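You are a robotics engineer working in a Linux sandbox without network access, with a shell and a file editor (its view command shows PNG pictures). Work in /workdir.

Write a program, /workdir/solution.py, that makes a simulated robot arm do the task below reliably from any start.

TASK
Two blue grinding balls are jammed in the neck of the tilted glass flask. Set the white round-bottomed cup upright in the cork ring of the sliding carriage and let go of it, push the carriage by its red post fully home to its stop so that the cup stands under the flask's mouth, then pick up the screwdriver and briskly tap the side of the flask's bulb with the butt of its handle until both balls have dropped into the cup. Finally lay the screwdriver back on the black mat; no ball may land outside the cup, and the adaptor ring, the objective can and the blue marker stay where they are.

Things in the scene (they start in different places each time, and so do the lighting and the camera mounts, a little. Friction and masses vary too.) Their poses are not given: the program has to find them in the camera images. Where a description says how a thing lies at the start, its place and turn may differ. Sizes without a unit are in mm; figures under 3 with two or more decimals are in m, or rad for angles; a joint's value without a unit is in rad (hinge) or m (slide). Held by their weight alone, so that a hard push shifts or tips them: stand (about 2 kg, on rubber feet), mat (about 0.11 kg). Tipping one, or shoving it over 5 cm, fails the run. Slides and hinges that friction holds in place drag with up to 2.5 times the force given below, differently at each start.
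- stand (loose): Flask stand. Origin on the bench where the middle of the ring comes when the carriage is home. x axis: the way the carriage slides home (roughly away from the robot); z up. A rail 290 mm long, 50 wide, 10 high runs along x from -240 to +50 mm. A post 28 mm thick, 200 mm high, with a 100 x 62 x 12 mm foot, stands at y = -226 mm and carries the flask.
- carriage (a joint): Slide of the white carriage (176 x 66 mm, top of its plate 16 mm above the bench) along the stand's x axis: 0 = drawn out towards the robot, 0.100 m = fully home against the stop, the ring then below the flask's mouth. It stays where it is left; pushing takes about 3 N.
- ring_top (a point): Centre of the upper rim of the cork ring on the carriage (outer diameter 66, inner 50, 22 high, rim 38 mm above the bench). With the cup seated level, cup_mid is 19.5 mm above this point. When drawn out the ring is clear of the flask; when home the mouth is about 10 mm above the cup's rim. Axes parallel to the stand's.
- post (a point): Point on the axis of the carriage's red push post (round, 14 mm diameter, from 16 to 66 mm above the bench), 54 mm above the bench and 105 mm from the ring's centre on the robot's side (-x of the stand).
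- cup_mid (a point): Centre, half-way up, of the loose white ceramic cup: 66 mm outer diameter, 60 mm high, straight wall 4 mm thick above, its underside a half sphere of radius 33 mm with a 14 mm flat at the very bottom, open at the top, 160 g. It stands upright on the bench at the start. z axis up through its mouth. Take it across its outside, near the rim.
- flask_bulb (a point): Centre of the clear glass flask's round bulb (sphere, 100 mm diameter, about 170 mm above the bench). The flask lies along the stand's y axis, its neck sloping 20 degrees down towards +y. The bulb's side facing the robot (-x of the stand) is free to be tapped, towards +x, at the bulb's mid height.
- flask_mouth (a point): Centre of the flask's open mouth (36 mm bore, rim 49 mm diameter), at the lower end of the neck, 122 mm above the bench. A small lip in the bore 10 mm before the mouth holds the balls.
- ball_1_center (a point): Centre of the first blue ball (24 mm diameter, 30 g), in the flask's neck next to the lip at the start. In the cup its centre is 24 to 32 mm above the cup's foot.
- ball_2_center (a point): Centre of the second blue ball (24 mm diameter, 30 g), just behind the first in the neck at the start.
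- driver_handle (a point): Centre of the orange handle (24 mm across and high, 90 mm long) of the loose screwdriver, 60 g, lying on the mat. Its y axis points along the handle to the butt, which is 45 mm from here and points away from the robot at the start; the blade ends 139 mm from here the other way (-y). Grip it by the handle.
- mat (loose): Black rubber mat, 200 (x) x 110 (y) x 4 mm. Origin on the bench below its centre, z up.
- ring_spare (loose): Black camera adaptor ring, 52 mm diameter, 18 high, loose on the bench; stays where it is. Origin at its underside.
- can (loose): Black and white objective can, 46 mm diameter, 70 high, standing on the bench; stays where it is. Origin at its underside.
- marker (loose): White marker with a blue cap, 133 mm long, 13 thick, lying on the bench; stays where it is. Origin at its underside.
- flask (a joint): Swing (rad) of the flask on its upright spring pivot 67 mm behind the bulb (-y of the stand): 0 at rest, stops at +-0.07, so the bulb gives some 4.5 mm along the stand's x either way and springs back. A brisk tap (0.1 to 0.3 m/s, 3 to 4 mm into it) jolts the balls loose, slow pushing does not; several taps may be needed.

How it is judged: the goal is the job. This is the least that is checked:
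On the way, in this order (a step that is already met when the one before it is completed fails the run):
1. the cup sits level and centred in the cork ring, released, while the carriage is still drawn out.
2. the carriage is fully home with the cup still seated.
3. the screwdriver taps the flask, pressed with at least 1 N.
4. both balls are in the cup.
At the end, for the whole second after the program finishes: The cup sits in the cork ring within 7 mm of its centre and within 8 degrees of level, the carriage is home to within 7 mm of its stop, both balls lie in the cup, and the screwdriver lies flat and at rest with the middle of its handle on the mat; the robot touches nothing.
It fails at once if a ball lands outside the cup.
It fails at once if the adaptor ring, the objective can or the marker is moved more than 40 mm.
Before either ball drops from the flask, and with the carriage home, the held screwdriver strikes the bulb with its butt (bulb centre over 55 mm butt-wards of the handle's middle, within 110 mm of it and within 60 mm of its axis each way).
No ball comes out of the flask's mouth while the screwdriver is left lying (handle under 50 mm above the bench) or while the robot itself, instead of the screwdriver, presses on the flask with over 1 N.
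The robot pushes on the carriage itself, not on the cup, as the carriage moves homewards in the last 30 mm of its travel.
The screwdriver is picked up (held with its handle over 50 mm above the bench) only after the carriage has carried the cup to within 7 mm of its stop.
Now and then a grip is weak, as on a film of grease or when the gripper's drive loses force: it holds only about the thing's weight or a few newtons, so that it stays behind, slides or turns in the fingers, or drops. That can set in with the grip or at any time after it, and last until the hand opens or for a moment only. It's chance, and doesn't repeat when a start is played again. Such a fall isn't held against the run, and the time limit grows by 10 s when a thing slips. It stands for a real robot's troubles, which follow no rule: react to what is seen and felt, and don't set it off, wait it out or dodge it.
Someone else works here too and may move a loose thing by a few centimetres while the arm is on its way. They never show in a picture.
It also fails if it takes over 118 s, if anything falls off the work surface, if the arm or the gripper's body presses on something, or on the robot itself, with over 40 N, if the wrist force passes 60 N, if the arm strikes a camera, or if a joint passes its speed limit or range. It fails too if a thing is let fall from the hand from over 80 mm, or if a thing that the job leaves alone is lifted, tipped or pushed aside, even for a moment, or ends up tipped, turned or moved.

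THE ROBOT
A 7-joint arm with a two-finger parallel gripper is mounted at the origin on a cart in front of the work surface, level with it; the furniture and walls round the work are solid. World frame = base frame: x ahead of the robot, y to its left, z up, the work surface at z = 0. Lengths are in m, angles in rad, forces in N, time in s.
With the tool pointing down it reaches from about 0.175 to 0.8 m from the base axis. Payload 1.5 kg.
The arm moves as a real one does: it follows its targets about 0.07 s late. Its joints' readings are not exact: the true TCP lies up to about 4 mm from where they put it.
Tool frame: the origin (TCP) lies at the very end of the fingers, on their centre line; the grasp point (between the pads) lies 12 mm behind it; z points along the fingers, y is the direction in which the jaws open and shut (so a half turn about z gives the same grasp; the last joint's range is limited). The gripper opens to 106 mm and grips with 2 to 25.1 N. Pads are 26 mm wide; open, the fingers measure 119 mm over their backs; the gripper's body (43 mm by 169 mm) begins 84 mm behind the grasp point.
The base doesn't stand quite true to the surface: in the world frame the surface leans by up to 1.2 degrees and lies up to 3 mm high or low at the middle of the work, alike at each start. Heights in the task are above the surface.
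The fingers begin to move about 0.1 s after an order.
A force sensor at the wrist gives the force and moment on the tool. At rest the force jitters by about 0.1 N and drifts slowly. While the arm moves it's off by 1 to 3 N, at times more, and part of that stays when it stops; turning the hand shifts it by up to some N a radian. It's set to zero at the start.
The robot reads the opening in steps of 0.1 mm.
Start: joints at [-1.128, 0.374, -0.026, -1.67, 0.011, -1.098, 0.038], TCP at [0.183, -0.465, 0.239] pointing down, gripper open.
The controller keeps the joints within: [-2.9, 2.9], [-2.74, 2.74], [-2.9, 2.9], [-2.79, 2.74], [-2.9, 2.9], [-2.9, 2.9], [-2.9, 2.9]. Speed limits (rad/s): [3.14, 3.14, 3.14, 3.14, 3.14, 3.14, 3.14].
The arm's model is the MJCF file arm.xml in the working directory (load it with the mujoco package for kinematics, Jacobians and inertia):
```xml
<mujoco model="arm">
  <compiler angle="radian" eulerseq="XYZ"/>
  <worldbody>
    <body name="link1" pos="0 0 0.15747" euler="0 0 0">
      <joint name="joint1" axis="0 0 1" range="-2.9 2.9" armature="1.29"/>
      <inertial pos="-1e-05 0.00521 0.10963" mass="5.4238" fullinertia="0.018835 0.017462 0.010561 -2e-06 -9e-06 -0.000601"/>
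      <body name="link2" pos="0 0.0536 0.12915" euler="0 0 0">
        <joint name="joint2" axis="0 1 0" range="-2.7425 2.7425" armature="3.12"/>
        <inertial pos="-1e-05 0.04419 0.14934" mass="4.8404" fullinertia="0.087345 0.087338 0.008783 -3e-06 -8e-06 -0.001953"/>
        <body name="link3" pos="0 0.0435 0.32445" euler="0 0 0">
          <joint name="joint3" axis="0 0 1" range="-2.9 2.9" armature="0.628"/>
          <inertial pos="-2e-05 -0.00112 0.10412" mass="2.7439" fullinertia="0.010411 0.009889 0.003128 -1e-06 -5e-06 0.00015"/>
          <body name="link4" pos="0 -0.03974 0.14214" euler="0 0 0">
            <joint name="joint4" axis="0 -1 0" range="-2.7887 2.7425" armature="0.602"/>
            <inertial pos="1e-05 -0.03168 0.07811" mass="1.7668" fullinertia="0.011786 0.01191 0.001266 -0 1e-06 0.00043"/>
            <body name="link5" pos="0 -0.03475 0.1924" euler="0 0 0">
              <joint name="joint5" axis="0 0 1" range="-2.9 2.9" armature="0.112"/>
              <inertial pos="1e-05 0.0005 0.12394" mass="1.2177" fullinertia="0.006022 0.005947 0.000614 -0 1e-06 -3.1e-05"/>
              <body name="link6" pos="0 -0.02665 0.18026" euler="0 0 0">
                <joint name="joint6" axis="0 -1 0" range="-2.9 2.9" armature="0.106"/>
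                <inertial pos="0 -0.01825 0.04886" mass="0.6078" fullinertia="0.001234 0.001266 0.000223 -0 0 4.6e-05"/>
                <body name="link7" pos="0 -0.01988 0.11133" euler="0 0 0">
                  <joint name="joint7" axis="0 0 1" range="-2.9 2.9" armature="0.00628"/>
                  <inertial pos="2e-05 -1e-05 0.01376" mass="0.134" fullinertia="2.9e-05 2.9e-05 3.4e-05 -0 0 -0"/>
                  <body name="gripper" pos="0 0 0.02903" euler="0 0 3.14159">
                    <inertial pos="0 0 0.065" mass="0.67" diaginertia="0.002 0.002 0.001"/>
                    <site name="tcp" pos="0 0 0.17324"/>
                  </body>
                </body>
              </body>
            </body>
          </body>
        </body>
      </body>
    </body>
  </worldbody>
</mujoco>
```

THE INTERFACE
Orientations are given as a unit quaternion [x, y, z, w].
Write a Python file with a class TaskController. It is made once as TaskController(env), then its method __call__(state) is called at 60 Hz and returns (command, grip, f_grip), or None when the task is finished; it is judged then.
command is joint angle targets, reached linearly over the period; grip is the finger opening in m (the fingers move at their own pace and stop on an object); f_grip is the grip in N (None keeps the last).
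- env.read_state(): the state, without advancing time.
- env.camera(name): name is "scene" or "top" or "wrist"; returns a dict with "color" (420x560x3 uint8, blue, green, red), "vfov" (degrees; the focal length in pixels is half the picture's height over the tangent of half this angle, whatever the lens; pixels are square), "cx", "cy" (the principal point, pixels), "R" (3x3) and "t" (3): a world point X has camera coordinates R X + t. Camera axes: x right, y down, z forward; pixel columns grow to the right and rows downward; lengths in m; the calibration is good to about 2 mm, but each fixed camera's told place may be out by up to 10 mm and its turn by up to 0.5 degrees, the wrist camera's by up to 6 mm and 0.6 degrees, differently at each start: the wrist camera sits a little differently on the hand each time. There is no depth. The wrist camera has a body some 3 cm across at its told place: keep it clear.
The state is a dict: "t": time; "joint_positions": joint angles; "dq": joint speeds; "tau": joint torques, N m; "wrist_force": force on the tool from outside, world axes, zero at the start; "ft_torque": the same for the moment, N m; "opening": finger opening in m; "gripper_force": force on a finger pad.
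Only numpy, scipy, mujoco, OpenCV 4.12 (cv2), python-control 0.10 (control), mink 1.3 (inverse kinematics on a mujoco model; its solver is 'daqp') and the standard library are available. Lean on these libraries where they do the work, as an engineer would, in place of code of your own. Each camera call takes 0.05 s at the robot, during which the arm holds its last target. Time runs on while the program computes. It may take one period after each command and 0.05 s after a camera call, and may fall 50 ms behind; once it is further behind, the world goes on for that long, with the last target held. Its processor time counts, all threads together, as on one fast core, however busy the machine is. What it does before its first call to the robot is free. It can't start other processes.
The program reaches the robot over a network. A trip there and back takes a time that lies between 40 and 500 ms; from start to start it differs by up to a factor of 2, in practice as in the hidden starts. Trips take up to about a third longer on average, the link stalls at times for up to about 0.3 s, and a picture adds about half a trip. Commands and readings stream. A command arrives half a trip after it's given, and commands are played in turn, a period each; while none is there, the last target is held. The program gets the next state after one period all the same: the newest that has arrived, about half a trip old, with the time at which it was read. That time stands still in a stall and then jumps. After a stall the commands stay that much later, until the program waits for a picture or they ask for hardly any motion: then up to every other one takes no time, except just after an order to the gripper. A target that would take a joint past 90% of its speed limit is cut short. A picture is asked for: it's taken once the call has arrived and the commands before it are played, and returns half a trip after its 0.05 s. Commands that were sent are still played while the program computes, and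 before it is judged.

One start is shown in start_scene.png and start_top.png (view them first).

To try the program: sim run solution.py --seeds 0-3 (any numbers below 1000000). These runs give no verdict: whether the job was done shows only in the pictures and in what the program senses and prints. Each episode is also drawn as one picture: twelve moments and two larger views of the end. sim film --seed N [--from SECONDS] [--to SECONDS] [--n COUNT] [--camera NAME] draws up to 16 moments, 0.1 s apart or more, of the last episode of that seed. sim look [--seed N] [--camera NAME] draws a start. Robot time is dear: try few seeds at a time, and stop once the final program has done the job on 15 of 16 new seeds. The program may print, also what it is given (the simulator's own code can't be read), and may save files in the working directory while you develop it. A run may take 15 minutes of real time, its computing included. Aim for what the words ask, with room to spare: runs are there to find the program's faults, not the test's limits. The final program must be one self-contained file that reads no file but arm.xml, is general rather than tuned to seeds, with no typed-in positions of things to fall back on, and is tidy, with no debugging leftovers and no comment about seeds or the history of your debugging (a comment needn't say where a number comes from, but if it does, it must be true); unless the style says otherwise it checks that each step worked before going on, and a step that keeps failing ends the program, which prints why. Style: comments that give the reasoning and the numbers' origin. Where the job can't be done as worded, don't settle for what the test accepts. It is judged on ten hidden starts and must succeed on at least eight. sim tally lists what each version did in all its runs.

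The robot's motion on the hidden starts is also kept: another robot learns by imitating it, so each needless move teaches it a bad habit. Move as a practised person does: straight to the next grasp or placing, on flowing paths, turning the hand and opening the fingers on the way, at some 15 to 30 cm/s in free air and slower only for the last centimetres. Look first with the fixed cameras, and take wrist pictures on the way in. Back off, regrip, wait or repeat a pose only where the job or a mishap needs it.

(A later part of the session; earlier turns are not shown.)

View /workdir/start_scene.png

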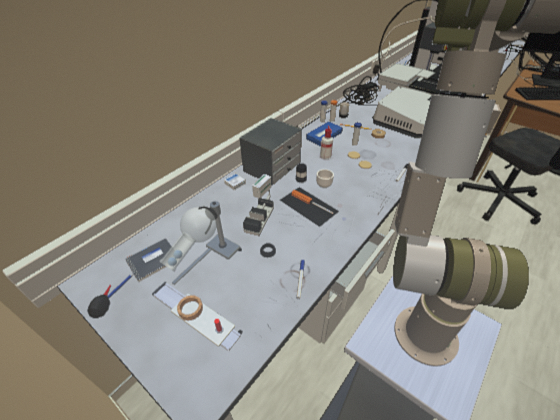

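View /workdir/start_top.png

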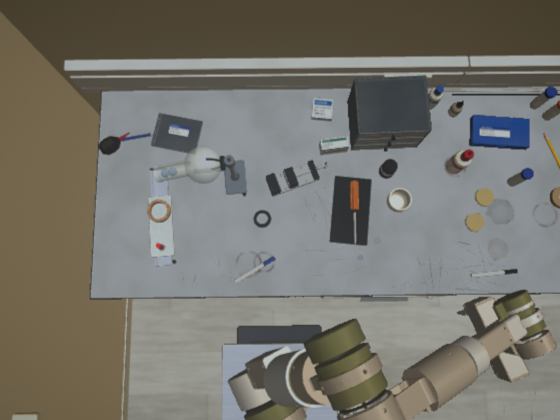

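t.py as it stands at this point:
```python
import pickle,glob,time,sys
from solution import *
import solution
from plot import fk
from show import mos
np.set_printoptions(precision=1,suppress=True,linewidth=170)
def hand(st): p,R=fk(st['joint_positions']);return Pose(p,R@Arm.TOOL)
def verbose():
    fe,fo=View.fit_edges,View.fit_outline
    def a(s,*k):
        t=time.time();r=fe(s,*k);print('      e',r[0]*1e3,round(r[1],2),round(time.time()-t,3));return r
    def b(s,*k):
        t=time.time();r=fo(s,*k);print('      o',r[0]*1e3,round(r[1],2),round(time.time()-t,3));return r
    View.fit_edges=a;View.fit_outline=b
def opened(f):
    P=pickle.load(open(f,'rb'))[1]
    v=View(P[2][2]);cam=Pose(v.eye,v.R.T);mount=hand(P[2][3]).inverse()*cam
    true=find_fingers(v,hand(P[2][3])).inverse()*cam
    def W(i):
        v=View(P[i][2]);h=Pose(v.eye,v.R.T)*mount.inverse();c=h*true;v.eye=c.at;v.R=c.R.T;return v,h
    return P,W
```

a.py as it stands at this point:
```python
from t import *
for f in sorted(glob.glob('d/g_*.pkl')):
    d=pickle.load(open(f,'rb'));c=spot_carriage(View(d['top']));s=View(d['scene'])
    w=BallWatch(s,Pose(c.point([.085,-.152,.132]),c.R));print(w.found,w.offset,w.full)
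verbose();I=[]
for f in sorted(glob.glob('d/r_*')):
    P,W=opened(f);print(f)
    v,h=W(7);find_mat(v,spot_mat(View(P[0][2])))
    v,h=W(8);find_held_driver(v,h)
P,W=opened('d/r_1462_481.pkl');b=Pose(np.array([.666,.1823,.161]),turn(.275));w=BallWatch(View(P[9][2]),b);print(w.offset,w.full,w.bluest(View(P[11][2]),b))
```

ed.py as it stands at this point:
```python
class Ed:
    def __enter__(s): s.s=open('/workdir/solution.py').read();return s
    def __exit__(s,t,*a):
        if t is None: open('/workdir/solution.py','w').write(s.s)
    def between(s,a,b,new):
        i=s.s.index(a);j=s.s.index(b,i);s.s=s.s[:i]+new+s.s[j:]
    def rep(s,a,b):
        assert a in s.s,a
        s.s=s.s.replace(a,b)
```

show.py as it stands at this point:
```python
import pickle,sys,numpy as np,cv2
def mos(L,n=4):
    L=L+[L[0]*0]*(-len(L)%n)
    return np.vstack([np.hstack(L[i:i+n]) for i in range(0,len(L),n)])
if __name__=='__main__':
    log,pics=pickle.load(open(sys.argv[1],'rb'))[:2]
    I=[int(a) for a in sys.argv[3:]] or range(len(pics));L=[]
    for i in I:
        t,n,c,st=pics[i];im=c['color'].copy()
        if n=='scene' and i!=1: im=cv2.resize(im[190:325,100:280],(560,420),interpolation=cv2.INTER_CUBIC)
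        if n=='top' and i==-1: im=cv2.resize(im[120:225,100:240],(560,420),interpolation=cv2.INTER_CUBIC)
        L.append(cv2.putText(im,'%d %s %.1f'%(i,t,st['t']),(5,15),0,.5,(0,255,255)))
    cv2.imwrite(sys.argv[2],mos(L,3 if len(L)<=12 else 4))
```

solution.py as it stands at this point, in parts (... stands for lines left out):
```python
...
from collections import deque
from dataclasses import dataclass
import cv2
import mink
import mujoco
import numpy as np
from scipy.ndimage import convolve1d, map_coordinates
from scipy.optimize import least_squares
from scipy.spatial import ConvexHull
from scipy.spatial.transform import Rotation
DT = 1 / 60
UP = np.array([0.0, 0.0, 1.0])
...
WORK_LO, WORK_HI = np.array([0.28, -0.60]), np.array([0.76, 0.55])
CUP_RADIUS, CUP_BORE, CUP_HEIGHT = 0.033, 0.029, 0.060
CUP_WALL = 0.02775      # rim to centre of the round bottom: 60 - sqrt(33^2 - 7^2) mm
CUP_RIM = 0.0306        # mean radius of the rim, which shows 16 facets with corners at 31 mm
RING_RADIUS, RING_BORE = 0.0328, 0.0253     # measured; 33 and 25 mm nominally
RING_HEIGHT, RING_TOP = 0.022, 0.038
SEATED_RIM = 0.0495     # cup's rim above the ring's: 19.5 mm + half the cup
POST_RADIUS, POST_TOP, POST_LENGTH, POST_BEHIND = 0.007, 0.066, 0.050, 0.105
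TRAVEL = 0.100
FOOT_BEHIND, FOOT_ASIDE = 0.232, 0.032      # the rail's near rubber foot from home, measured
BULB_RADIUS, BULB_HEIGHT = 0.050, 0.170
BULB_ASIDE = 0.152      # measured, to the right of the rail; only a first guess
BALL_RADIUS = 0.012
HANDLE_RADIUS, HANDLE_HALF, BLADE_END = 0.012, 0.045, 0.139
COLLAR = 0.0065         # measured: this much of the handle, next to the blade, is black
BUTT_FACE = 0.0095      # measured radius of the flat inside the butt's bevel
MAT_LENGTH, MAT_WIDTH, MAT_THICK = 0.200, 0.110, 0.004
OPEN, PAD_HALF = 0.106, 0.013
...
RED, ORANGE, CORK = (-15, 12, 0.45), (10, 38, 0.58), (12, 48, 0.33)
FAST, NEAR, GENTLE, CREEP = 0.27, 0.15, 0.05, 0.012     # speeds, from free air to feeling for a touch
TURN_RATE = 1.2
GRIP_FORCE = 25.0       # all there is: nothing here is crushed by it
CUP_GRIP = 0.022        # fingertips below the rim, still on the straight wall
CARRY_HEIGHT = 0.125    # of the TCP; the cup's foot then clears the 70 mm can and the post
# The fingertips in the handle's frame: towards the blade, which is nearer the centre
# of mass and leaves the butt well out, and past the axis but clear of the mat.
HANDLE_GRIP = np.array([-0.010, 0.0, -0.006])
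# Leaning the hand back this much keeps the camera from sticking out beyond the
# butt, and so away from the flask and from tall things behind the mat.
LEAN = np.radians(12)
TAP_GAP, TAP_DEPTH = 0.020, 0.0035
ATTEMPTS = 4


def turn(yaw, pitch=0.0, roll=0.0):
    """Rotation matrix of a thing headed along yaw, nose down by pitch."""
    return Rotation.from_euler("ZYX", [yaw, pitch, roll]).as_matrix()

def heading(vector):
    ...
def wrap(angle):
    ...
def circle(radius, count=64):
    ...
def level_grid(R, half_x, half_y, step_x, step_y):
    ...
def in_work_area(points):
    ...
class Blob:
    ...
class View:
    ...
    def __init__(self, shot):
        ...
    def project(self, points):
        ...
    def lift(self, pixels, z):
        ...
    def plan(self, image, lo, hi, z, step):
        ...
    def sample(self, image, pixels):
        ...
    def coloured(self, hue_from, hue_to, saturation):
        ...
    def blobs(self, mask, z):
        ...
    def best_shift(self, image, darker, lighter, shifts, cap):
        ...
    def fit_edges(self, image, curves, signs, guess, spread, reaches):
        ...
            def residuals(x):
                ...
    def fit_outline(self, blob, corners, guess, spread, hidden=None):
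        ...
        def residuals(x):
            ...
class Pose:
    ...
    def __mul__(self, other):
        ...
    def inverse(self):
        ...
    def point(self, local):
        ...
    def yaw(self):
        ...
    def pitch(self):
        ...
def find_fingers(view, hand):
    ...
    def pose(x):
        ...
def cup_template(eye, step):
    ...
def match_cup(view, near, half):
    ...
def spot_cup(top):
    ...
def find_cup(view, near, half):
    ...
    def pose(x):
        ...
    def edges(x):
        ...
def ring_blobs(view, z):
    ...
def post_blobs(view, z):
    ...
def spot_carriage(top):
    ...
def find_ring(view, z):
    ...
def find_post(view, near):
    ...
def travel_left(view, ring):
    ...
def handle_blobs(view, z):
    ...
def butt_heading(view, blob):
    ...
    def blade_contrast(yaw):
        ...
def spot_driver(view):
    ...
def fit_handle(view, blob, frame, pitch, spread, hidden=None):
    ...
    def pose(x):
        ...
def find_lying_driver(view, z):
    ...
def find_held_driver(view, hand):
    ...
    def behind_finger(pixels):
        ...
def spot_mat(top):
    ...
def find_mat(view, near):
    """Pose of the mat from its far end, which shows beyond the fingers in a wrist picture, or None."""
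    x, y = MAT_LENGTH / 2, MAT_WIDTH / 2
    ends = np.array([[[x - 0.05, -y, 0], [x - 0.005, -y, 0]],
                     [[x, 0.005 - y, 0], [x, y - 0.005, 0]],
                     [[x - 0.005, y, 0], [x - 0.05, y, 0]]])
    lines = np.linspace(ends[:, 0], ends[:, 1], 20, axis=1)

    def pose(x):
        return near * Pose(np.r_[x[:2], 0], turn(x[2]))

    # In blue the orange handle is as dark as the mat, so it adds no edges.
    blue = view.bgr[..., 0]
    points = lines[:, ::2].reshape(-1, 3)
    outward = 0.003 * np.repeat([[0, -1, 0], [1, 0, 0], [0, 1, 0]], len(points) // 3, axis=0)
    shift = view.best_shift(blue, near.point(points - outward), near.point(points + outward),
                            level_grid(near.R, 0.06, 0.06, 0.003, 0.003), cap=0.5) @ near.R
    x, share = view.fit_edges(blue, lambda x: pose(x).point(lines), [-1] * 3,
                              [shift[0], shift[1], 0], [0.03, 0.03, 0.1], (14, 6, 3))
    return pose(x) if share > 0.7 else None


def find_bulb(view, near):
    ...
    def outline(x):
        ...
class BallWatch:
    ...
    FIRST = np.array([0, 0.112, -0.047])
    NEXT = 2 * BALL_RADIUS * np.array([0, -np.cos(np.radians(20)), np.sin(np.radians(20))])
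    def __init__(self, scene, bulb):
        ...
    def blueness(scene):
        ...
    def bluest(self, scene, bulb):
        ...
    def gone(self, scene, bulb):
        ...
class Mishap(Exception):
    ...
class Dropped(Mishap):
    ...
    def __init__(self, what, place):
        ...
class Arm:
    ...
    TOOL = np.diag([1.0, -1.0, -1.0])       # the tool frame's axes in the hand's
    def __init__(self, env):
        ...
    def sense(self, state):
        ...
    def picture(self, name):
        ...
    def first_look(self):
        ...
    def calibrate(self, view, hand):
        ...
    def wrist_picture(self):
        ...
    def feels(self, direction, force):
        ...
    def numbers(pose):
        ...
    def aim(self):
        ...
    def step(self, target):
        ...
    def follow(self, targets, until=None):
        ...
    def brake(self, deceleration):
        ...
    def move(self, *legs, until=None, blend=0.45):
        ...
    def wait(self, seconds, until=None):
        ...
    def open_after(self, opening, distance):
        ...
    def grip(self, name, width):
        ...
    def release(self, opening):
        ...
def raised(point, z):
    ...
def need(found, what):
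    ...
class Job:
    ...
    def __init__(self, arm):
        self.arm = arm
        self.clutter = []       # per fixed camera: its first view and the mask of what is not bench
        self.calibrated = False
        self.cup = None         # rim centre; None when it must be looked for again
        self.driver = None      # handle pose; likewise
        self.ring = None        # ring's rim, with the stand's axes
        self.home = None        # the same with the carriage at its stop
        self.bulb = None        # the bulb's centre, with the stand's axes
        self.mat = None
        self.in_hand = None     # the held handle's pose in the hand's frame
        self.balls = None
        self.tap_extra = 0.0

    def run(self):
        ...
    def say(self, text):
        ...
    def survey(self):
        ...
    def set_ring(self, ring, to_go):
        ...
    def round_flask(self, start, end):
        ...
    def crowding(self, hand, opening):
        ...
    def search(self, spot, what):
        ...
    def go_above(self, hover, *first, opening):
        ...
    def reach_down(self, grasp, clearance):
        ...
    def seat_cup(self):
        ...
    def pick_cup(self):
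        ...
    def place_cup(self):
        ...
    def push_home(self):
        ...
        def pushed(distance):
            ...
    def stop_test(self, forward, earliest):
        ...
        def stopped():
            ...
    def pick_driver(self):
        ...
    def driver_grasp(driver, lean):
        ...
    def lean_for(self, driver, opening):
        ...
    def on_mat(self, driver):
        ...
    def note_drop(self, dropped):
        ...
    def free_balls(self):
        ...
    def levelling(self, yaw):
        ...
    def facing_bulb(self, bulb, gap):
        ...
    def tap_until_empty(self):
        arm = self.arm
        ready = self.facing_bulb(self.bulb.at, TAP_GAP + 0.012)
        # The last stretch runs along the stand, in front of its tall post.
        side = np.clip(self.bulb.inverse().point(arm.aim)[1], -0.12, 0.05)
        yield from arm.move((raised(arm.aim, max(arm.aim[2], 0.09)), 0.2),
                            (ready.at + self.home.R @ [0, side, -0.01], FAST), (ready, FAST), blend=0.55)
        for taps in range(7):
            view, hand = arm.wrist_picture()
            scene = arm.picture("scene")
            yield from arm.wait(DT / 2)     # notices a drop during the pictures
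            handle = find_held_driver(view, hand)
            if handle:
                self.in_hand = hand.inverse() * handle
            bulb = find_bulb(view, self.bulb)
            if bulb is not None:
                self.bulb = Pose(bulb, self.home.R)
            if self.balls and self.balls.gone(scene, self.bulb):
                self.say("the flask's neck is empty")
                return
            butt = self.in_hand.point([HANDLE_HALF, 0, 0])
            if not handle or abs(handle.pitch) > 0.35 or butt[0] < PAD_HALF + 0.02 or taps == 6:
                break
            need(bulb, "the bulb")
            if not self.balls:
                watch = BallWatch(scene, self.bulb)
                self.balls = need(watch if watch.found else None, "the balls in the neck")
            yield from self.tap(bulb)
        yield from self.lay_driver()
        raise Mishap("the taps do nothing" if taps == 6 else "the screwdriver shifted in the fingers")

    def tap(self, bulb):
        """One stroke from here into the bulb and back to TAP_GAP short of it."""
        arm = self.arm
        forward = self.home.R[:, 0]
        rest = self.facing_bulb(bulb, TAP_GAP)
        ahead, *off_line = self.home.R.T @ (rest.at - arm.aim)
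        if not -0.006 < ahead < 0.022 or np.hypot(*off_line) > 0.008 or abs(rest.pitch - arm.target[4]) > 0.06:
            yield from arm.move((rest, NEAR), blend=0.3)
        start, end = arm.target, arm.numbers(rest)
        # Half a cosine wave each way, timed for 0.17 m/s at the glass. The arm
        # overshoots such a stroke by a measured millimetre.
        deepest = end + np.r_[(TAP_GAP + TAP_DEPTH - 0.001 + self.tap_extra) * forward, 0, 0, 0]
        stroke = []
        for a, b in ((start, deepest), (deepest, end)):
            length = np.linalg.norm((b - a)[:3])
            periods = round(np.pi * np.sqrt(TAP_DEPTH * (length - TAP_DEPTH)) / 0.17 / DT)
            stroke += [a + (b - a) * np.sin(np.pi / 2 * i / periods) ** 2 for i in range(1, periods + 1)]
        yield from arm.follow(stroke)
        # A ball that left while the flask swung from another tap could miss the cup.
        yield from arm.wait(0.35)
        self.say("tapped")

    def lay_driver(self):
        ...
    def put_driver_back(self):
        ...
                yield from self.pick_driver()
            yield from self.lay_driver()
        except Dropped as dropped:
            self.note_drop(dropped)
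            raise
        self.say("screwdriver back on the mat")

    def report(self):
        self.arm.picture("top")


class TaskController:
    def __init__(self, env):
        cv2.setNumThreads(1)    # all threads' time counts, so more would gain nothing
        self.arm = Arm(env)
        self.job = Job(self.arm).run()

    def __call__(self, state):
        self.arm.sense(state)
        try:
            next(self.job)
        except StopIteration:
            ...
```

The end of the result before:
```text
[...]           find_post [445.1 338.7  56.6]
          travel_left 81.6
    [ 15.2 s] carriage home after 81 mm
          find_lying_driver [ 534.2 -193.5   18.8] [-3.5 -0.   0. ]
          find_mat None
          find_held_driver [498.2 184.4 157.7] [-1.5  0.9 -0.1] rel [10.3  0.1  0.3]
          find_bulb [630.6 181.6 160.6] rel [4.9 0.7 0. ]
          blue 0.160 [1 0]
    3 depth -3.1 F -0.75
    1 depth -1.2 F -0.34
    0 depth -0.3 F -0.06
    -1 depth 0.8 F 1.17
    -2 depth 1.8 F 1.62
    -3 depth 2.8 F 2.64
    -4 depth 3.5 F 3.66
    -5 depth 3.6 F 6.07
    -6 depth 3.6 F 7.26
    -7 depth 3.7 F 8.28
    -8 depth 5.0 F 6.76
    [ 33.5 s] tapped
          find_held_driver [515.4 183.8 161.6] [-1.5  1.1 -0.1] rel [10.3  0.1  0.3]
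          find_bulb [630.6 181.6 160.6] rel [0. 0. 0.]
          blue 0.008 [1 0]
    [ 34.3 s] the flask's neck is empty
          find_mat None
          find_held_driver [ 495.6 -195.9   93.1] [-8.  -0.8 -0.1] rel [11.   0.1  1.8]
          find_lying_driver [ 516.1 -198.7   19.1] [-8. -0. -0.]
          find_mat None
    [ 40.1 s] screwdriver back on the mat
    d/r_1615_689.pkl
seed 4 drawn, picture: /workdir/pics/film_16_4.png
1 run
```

```bash
cd /workdir; cat > a.py <<'E'
from t import *
verbose();I=[]
for f in sorted(glob.glob('d/r_*')):
    P,W=opened(f);print(f)
    v,h=W(7);m=spot_mat(View(P[0][2]));find_mat(v,m);I.append(P[7][2]['color'])
    print(np.round(v.bgr[150,150:420:3,0]*10).astype(int))
I+=[cv2.resize(P[-1][2]['color'][120:225,100:240],(560,420),interpolation=cv2.INTER_CUBIC),P[-2][2]['color']]
cv2.imwrite('z.png',mos(I,3))
E
python a.py
```

View /workdir/z.png

```text
      e [-2.9  3.1 -0.5  3.1  0.8  3.8] 0.94 0.027
d/r_1462_481.pkl
      e [ 11.7 -13.4  -5.2] 0.9 0.009
[10 11 10 10 10 11 10 10 10 10 11 11 10 10 10 10 10 10 10  3  2  2  2  2  2  2  2  2  2  2  2  2  2  2  2  2  1  2  1  2  2  2  2  2  2  2  1  2  2  2  2  2  2  2  2  2
  2  2  2  2  1  2  2  2  2  2  2  2  2  2  2  2  2  3  2  2  9 10 10 10 10 10 10 10 10 10 10 10 10 10]
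      e [-4.9 -1.9 -2.5 -3.6  0.1 -4.3] 0.9 0.023
d/r_1463_396.pkl
      e [-6.2 -3.8 12. ] 0.67 0.011
[10 10 10 10 10 10 10 10 10 10 10 10 10 10 10 10  9  1  1  1  1  1  1  1  1  2  1  1  1  1  1  1  2  1  2  1  1  1  1  1  1  2  1  1  1  1  1  1  2  3  4  6  8 10 10 11
 10 11 10 10 10 10 10 10 11 10 10 11 10 10 10 10 10 10 10 10 10 10 10 10 10 10 10 10 10 10 10 10 10 10]
      e [-0.3 -1.1  1.1  0.8  1.4  5.9] 0.98 0.015
d/r_1464_389.pkl
      e [  3.    7.  -12.8] 0.67 0.008
[ 2  2  2  1  2  2  2  2  1  1  1  2  2  2  2  2  1  1  2  2  1  2  1  2  2  1  2  1  1  1  1  1  1  1  1  2  1  1  1  1  2  2  2  2  2  2  2  1  4 10 10 10 10 10 10 10
 10 10 10 10 10 10  9  0  1  4  4  4  0  0  1  0  1  1  1  1  1  2  2  1  1  1  1  1  1  2  1  1  1  2]
      e [ 0.5 -0.9 -6.2  3.6  2.9  5.7] 0.93 0.013
d/r_1615_689.pkl
      e [13.1 -6.2 11.6] 0.67 0.009
[10 10 10 10 10 10 10 10 10 10 10 10 10 10 10 10 10 10 10  6  2  2  2  2  2  2  2  2  1  2  2  2  2  2  2  1  1  2  2  1  2  2  2  1  1  2  1  2  2  1  2  2  2  2  2  2
  2  2  1  2  2  1  2  2  2  2  2  2  2  2  2  2  2  2  2  5 10 10 10 10 10 10 10 10 10 10 10 10 10 10]
```

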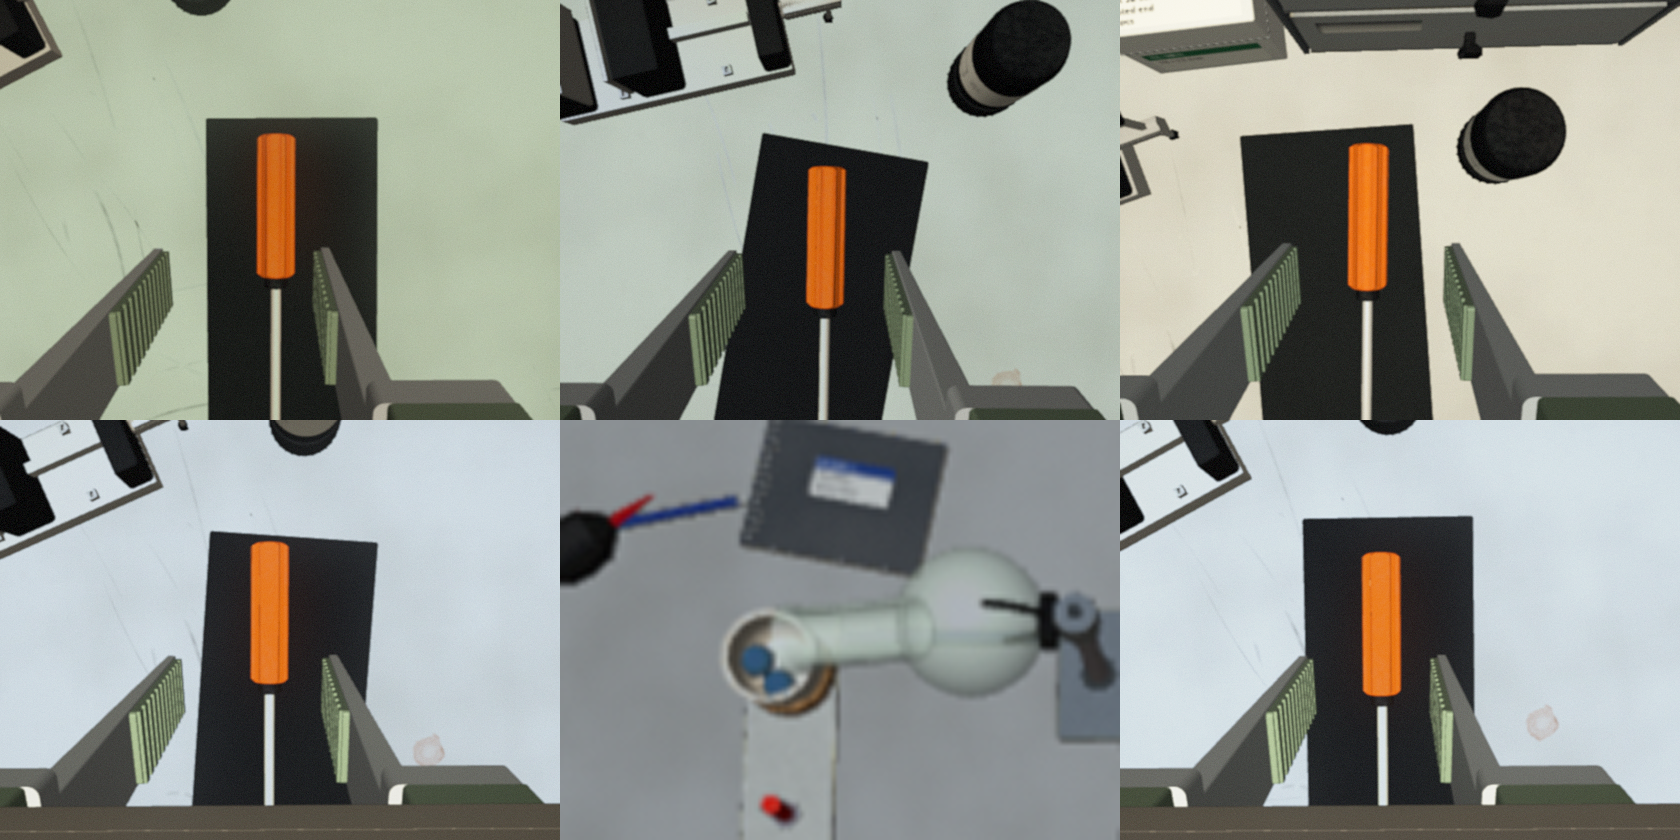

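```bash
cd /workdir; python - <<'E'
from ed import Ed
with Ed() as e:
    e.between("    x, share = view.fit_edges(blue","    return pose(x) if share > 0.7",'''    # x[3] lets the width give a little, as the height is not exactly known.
    x, share = view.fit_edges(blue, lambda x: pose(x).point(lines * [1, x[3], 1]), [-1] * 3,
                              [shift[0], shift[1], 0, 1], [0.03, 0.03, 0.1, 0.01], (14, 6, 3))
''')
    e.rep("return pose(x) if share > 0.7 else None","return pose(x) if share > 0.7 and abs(x[3] - 1) < 0.06 else None")
    e.between("    def report(self):","class TaskController",'''    def report(self):
        """Say what the top camera, now that the arm is out of its way, sees in the cup."""
        top = self.arm.picture("top")
        centre, step = self.home.point([0, 0, SEATED_RIM / 2]), 0.002
        blue = top.plan(BallWatch.blueness(top), centre[:2] - 0.045, centre[:2] + 0.045, centre[2], step)
        balls = np.sum(blue > np.median(blue) + 0.15) * step ** 2 / (np.pi * BALL_RADIUS ** 2)
        self.say(f"done; the blue showing in the cup is {balls:.1f} times the size of a ball")


''')
    e.between("        # Half a cosine wave","        stroke = []",'''        # The butt's outline comes out short: in a slow press it touched 1 mm sooner than seen.
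        deepest = end + np.r_[(TAP_GAP + depth - 0.001) * forward, 0, 0, 0]
        # Half a cosine wave each way, timed to pass the glass at TAP_SPEED.
''')
    e.rep("np.sqrt(TAP_DEPTH * (length - TAP_DEPTH)) / 0.17","np.sqrt(depth * (length - depth)) / TAP_SPEED")
    e.rep("def tap(self, bulb):","def tap(self, bulb, depth):")
    e.rep("            yield from self.tap(bulb)","            # Should three taps not do, the glass may be further off than it looks.\n            yield from self.tap(bulb, TAP_DEPTH + 0.0005 * max(taps - 2, 0))")
    e.rep("        self.tap_extra = 0.0\n","")
    e.rep("TAP_GAP, TAP_DEPTH = 0.020, 0.0035\n","""# Depth and speed lie well inside the task's ranges. The flask's spring measured
# 0.9 N/mm, so a tap presses with about 3 N and stays short of the hard stop.
TAP_GAP, TAP_DEPTH, TAP_SPEED = 0.020, 0.0035, 0.17
""")
E
cat > go.sh <<'E'
#!/bin/bash
# usage: go.sh seeds [extra file]
cd /workdir; mkdir -p old; mv d/r_* old/ 2>/dev/null
cat solution.py devtail.py $2 > dev.py; sim run dev.py --seeds $1 > out.txt
python - <<'P'
import re,pickle,cv2,numpy as np
from show import mos
T=open('out.txt').read();I=[]
for s,f in re.findall(r'seed (\d+): .*?(d/r_\S+pkl)',T,re.S):
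    P=pickle.load(open(f,'rb'))[1];last=lambda n:[p for p in P if p[1]==n][-1][2]['color']
    z=lambda im:cv2.resize(im,(300,225),interpolation=cv2.INTER_CUBIC)
    I.append(cv2.putText(np.hstack([z(last('top')[125:230,105:245]),z(last('scene')[205:325,115:275]),z(last('wrist'))]),s,(5,20),0,.7,(0,255,255),2))
cv2.imwrite('z.png',mos(I,2))
P
E
chmod +x go.sh; ./go.sh 10-17; grep -vE 'spot_|find_fingers|find_mat \[|drawn' out.txt
```

View /workdir/z.png

```text
seed 10: ran (32.67 s, 0.07 s of it while the program computed)
  peaks (forces smoothed over 0.04 s; joint_speed as a share of its limit): {'wrist_N': 19.51, 'joint_speed': 0.31}
  printed:
          find_cup [ 498.1 -429.    60.1] [44.9  4.   0.1]
          find_ring [538.5 320.8  28.9]
          find_cup [470.1 325.5 143.9] [-0.1  2.   0.5]
          find_cup [539.1 321.   77.3] [-0.2  2.8  0.6]
    [ 11.4 s] cup seated, about 3 degrees from level
          find_post [433.3 321.5  56.9]
          travel_left 83.0
    [ 15.3 s] carriage home after 82 mm
          find_lying_driver [ 523.4 -264.2   19. ] [-12.8  -0.    0. ]
          find_held_driver [491.3 168.6 158.3] [-0.2  0.6  0. ] rel [9.9 0.  0.5]
          find_bulb [623.9 168.7 160.9] rel [4.5 0.4 0. ]
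          blue 0.099 [-1  0]
    [ 24.2 s] tapped
          find_held_driver [508.7 169.1 161.6] [-0.2  0.8 -0.1] rel [9.9 0.1 0.5]
          find_bulb [623.5 168.5 160.9] rel [-0.4 -0.2  0. ]
          blue 0.001 [-1  0]
    [ 25.0 s] the flask's neck is empty
          find_held_driver [ 495.7 -247.    93.5] [-8.3 -1.6 -0. ] rel [10.8 -0.1  2.3]
          find_lying_driver [ 516.  -249.8   19.3] [-8.3 -0.   0. ]
    [ 30.9 s] screwdriver back on the mat
    [ 31.3 s] done; the blue showing in the cup is 1.4 times the size of a ball
    d/r_1691_236.pkl
seed 11: ran (29.89 s, 0.07 s of it while the program computed)
  peaks (forces smoothed over 0.04 s; joint_speed as a share of its limit): {'wrist_N': 21.34, 'joint_speed': 0.32}
  printed:
          find_cup [ 537.1 -409.    61.2] [-2.1  0.6 -0.6]
          find_ring [501.2 333.5  29. ]
          find_cup [417.8 334.6 142.6] [-2.2  0.9 -0.2]
          find_cup [502.2 334.1  78.9] [-2.3  0.3 -0.1]
    [ 10.7 s] cup seated, about 1 degrees from level
          find_post [396.1 338.6  57. ]
          travel_left 91.9
    [ 14.5 s] carriage home after 91 mm
          find_lying_driver [508.9 -99.3  17.8] [ 8.4 -0.   0. ]
          find_held_driver [456.5 183.5 157.9] [-2.5  1.5  0. ] rel [9.9 0.3 0. ]
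          find_bulb [589.1 177.4 161. ] rel [4.4 0.2 0. ]
          blue 0.173 [1 1]
    [ 22.2 s] tapped
          find_held_driver [473.9 182.5 162.3] [-2.5  1.7 -0.1] rel [ 9.9  0.4 -0.1]
          find_bulb [589.1 177.4 161. ] rel [0. 0. 0.]
          blue 0.001 [1 1]
    [ 22.9 s] the flask's neck is empty
          find_held_driver [ 486.4 -124.    91.4] [ 7.2 -0.2 -0. ] rel [10.8  0.2  1.4]
          find_lying_driver [ 507.2 -121.7   17.6] [ 7.3 -0.   0. ]
    [ 28.2 s] screwdriver back on the mat
    [ 28.5 s] done; the blue showing in the cup is 1.4 times the size of a ball
    d/r_1694_234.pkl
seed 12: ran (35.5 s, 0.12 s of it while the program computed)
  peaks (forces smoothed over 0.04 s; joint_speed as a share of its limit): {'wrist_N': 19.31, 'joint_speed': 0.28}
  printed:
          find_cup [ 510.7 -381.1   62.6] [-15.    1.   -0.1]
          find_ring [474.  366.8  31.4]
          find_cup [405.5 371.9 142.9] [-0.   0.4  0.2]
          find_cup [474.6 366.5  80.3] [-0.1  1.1  0.3]
    [ 11.1 s] cup seated, about 1 degrees from level
          find_post [368.8 366.   59.4]
          travel_left None
    [ 17.4 s] carriage home after 97 mm
          find_lying_driver [ 568.1 -224.6   21.1] [ 3.9 -0.   0. ]
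          find_held_driver [444.7 213.7 161.6] [0.5 1.2 0.1] rel [10.1 -0.4  0.7]
          find_bulb [577.1 214.8 163.4] rel [ 4.8 -0.8  0. ]
          blue 0.185 [1 0]
    [ 26.6 s] tapped
          find_held_driver [461.8 213.7 164.7] [ 0.5  1.3 -0.1] rel [10.1 -0.3  0.9]
          find_bulb [577.1 214.8 163.4] rel [0. 0. 0.]
          blue 0.002 [1 0]
    [ 27.4 s] the flask's neck is empty
          find_held_driver [ 547.8 -238.6   94.8] [-5.9  0.   0. ] rel [10.8 -0.3  2.1]
          find_lying_driver [ 567.8 -240.5   21.5] [-6. -0.  0.]
    [ 33.6 s] screwdriver back on the mat
    [ 34.0 s] done; the blue showing in the cup is 1.6 times the size of a ball
    d/r_1693_241.pkl
seed 13: ran (33.3 s, 0.07 s of it while the program computed)
  peaks (forces smoothed over 0.04 s; joint_speed as a share of its limit): {'wrist_N': 20.59, 'joint_speed': 0.3}; upsets: ['cup was moved 32 mm at 2.4 s']
  printed:
          find_cup [ 553.6 -417.7   59.8] [-27.4   1.9  -2.4]
          find_ring [528.5 319.   29.4]
          find_cup [473.9 325.6 143. ] [ 2.5  0.9 -0.7]
          find_cup [528.3 320.2  77.6] [ 2.4  1.3 -1.1]
    [ 11.5 s] cup seated, about 3 degrees from level
          find_post [423.3 315.8  57.4]
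          travel_left 93.4
    [ 15.5 s] carriage home after 93 mm
          find_lying_driver [ 541.3 -245.7   18.3] [18.  0.  0.]
          find_held_driver [497.7 165.5 159. ] [ 2.1  1.5 -0. ] rel [9.8 0.2 1.3]
          find_bulb [630.4 170.8 161.4] rel [4.8 0.7 0. ]
          blue 0.177 [1 0]
    [ 24.7 s] tapped
          find_held_driver [515.4 166.8 162.8] [ 2.1  1.5 -0.1] rel [9.9 0.2 1.3]
          find_bulb [630.3 170.8 161.4] rel [-0.1 -0.1  0. ]
          blue 0.011 [1 0]
    [ 25.6 s] the flask's neck is empty
          find_held_driver [ 517.5 -248.4   92.8] [ 7.  -0.3  0. ] rel [10.6  0.2  2.7]
          find_lying_driver [ 538.  -246.5   19. ] [ 7.2 -0.  -0. ]
    [ 31.5 s] screwdriver back on the mat
    [ 31.9 s] done; the blue showing in the cup is 1.3 times the size of a ball
    d/r_1696_237.pkl
seed 14: ran (30.27 s, 0.07 s of it while the program computed)
  peaks (forces smoothed over 0.04 s; joint_speed as a share of its limit): {'wrist_N': 23.63, 'joint_speed': 0.26}
  printed:
          find_cup [ 555.9 -352.7   58.6] [30.6  4.2 -0.3]
          find_ring [528.  323.9  29.3]
          find_cup [457.6 317.6 143.6] [15.5  1.6 -0. ]
          find_cup [528.3 324.3  77.3] [15.4  2.4  0.1]
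    [ 10.8 s] cup seated, about 2 degrees from level
          find_post [425.  299.   57.3]
          travel_left 85.3
    [ 14.6 s] carriage home after 84 mm
          find_lying_driver [ 497.  -170.6   17.6] [11.6 -0.   0. ]
          find_held_driver [520.3 165.7 159.7] [14.   1.8 -0. ] rel [10.2  0.   1.3]
          find_bulb [650.  197.  161.3] rel [ 5.3 -0.   0. ]
          blue 0.132 [-2  2]
    [ 22.6 s] tapped
          find_held_driver [538.5 169.4 162.8] [13.7  1.  -0. ] rel [10.2  0.   1.2]
          find_bulb [649.7 196.9 161.3] rel [-0.3 -0.1  0. ]
          blue 0.005 [-2  2]
    [ 23.2 s] the flask's neck is empty
          find_held_driver [ 477.3 -175.4   92.6] [10.8  0.9 -0.1] rel [10.9 -0.3  2.1]
          find_lying_driver [ 496.5 -171.1   17.9] [10.6 -0.   0. ]
    [ 28.6 s] screwdriver back on the mat
    [ 28.9 s] done; the blue showing in the cup is 1.5 times the size of a ball
    d/r_1726_293.pkl
seed 15: ran (34.14 s, 0.07 s of it while the program computed)
  peaks (forces smoothed over 0.04 s; joint_speed as a share of its limit): {'wrist_N': 13.95, 'joint_speed': 0.28}
  printed:
          find_cup [ 515.8 -419.5   60.4] [-48.4   1.5  -0.2]
          find_ring [508.  323.1  29.2]
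          find_cup [439.3 332.1 143. ] [-3.3  1.  -0.2]
          find_cup [508.2 323.8  78. ] [-3.4  1.1  0.1]
    [ 11.1 s] cup seated, about 2 degrees from level
          find_post [402.7 327.7  57.2]
          travel_left 83.9
    [ 14.9 s] carriage home after 83 mm
          find_lying_driver [ 506.4 -230.1   17.3] [-0.3 -0.   0. ]
    [ 20.4 s] free_balls: the screwdriver slipped out of the fingers
          find_lying_driver [ 505.9 -229.6   17.2] [-0.7 -0.   0. ]
          find_held_driver [457.  172.8 160.9] [-2.4  0.7  0. ] rel [11.3 -0.   2.4]
          find_bulb [588.8 167.9 161.2] rel [4.7 0.5 0. ]
          blue 0.213 [3 1]
    [ 26.6 s] tapped
          find_held_driver [473.7 172.7 162. ] [-2.4  1.7 -0.1] rel [11.3  0.   2.4]
          find_bulb [588.5 167.8 161.2] rel [-0.2 -0.1  0. ]
          blue 0.009 [3 1]
    [ 27.3 s] the flask's neck is empty
          find_held_driver [ 476.1 -225.    93.1] [ 0.6 -0.4  0. ] rel [11.9 -0.3  3.6]
          find_lying_driver [ 496.1 -224.2   19. ] [ 0.5 -0.   0. ]
    [ 32.4 s] screwdriver back on the mat
    [ 32.8 s] done; the blue showing in the cup is 1.4 times the size of a ball
    d/r_1734_320.pkl
seed 16: ran (34.95 s, 0.08 s of it while the program computed)
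  peaks (forces smoothed over 0.04 s; joint_speed as a share of its limit): {'wrist_N': 17.63, 'joint_speed': 0.25}; upsets: ['cup was moved 20 mm at 2.4 s']
  printed:
          find_cup [ 523.7 -389.4   59.1] [-56.    1.7   1. ]
          find_ring [472.1 377.   28.2]
          find_cup [396.2 362.7 143.6] [ 3.9  0.5 -0.2]
          find_cup [472.2 377.4  76.9] [ 3.8  1.1 -0. ]
    [ 11.8 s] cup seated, about 1 degrees from level
          find_post [367.  370.1  56.2]
          travel_left 94.2
    [ 16.2 s] carriage home after 95 mm
          find_lying_driver [ 592.7 -210.9   17.8] [-1.2 -0.   0. ]
          find_held_driver [449.6 222.9 157.8] [3.8 0.2 0. ] rel [10.2  0.2  0.3]
          find_bulb [581.  231.7 160.2] rel [ 4.3 -0.1  0. ]
          blue 0.182 [-1  3]
    [ 25.7 s] tapped
          find_held_driver [466.  224.  160.2] [ 3.9  2.  -0.1] rel [10.1  0.2  0.1]
          find_bulb [580.6 231.6 160.2] rel [-0.4 -0.1  0. ]
          blue 0.002 [-1  3]
    [ 26.7 s] the flask's neck is empty
          find_held_driver [ 570.5 -230.5   91.5] [-2.4 -1.2  0. ] rel [11.  -0.2  2.2]
          find_lying_driver [ 591.3 -231.5   18.1] [-2.5 -0.  -0. ]
    [ 33.0 s] screwdriver back on the mat
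    [ 33.5 s] done; the blue showing in the cup is 1.4 times the size of a ball
    d/r_1737_305.pkl
seed 17: ran (32.35 s, 0.07 s of it while the program computed)
  peaks (forces smoothed over 0.04 s; joint_speed as a share of its limit): {'wrist_N': 17.89, 'joint_speed': 0.27}
  printed:
          find_cup [ 555.7 -449.    60.1] [-40.9   1.   -0.8]
          find_ring [524.  323.1  29.2]
          find_cup [444.7 325.6 143.3] [ 4.   0.4 -0.5]
          find_cup [523.9 323.9  77.7] [ 3.8  0.8 -0.7]
    [ 11.3 s] cup seated, about 2 degrees from level
          find_post [418.9 315.6  57.2]
          travel_left 93.7
    [ 15.5 s] carriage home after 93 mm
          find_lying_driver [ 532.6 -210.8   18.8] [-9.9 -0.   0. ]
          find_held_driver [499.8 168.8 158.5] [ 4.4  0.3 -0.1] rel [10.1  0.1  0.5]
          find_bulb [632.2 179.  161.2] rel [4.8 0.6 0. ]
          blue 0.165 [-3  0]
    [ 24.1 s] tapped
          find_held_driver [517.6 170.1 161.5] [ 4.6  1.  -0.1] rel [10.1  0.1  0.5]
          find_bulb [631.7 178.7 161.2] rel [-0.6 -0.2  0. ]
          blue 0.006 [-3  0]
    [ 24.9 s] the flask's neck is empty
          find_held_driver [ 515.6 -196.8   92.7] [-10.9  -1.   -0.1] rel [10.7  0.1  1.7]
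          find_lying_driver [ 535.6 -200.7   18.4] [-10.7  -0.   -0. ]
    [ 30.6 s] screwdriver back on the mat
    [ 30.9 s] done; the blue showing in the cup is 1.5 times the size of a ball
    d/r_1750_306.pkl
8 run
```

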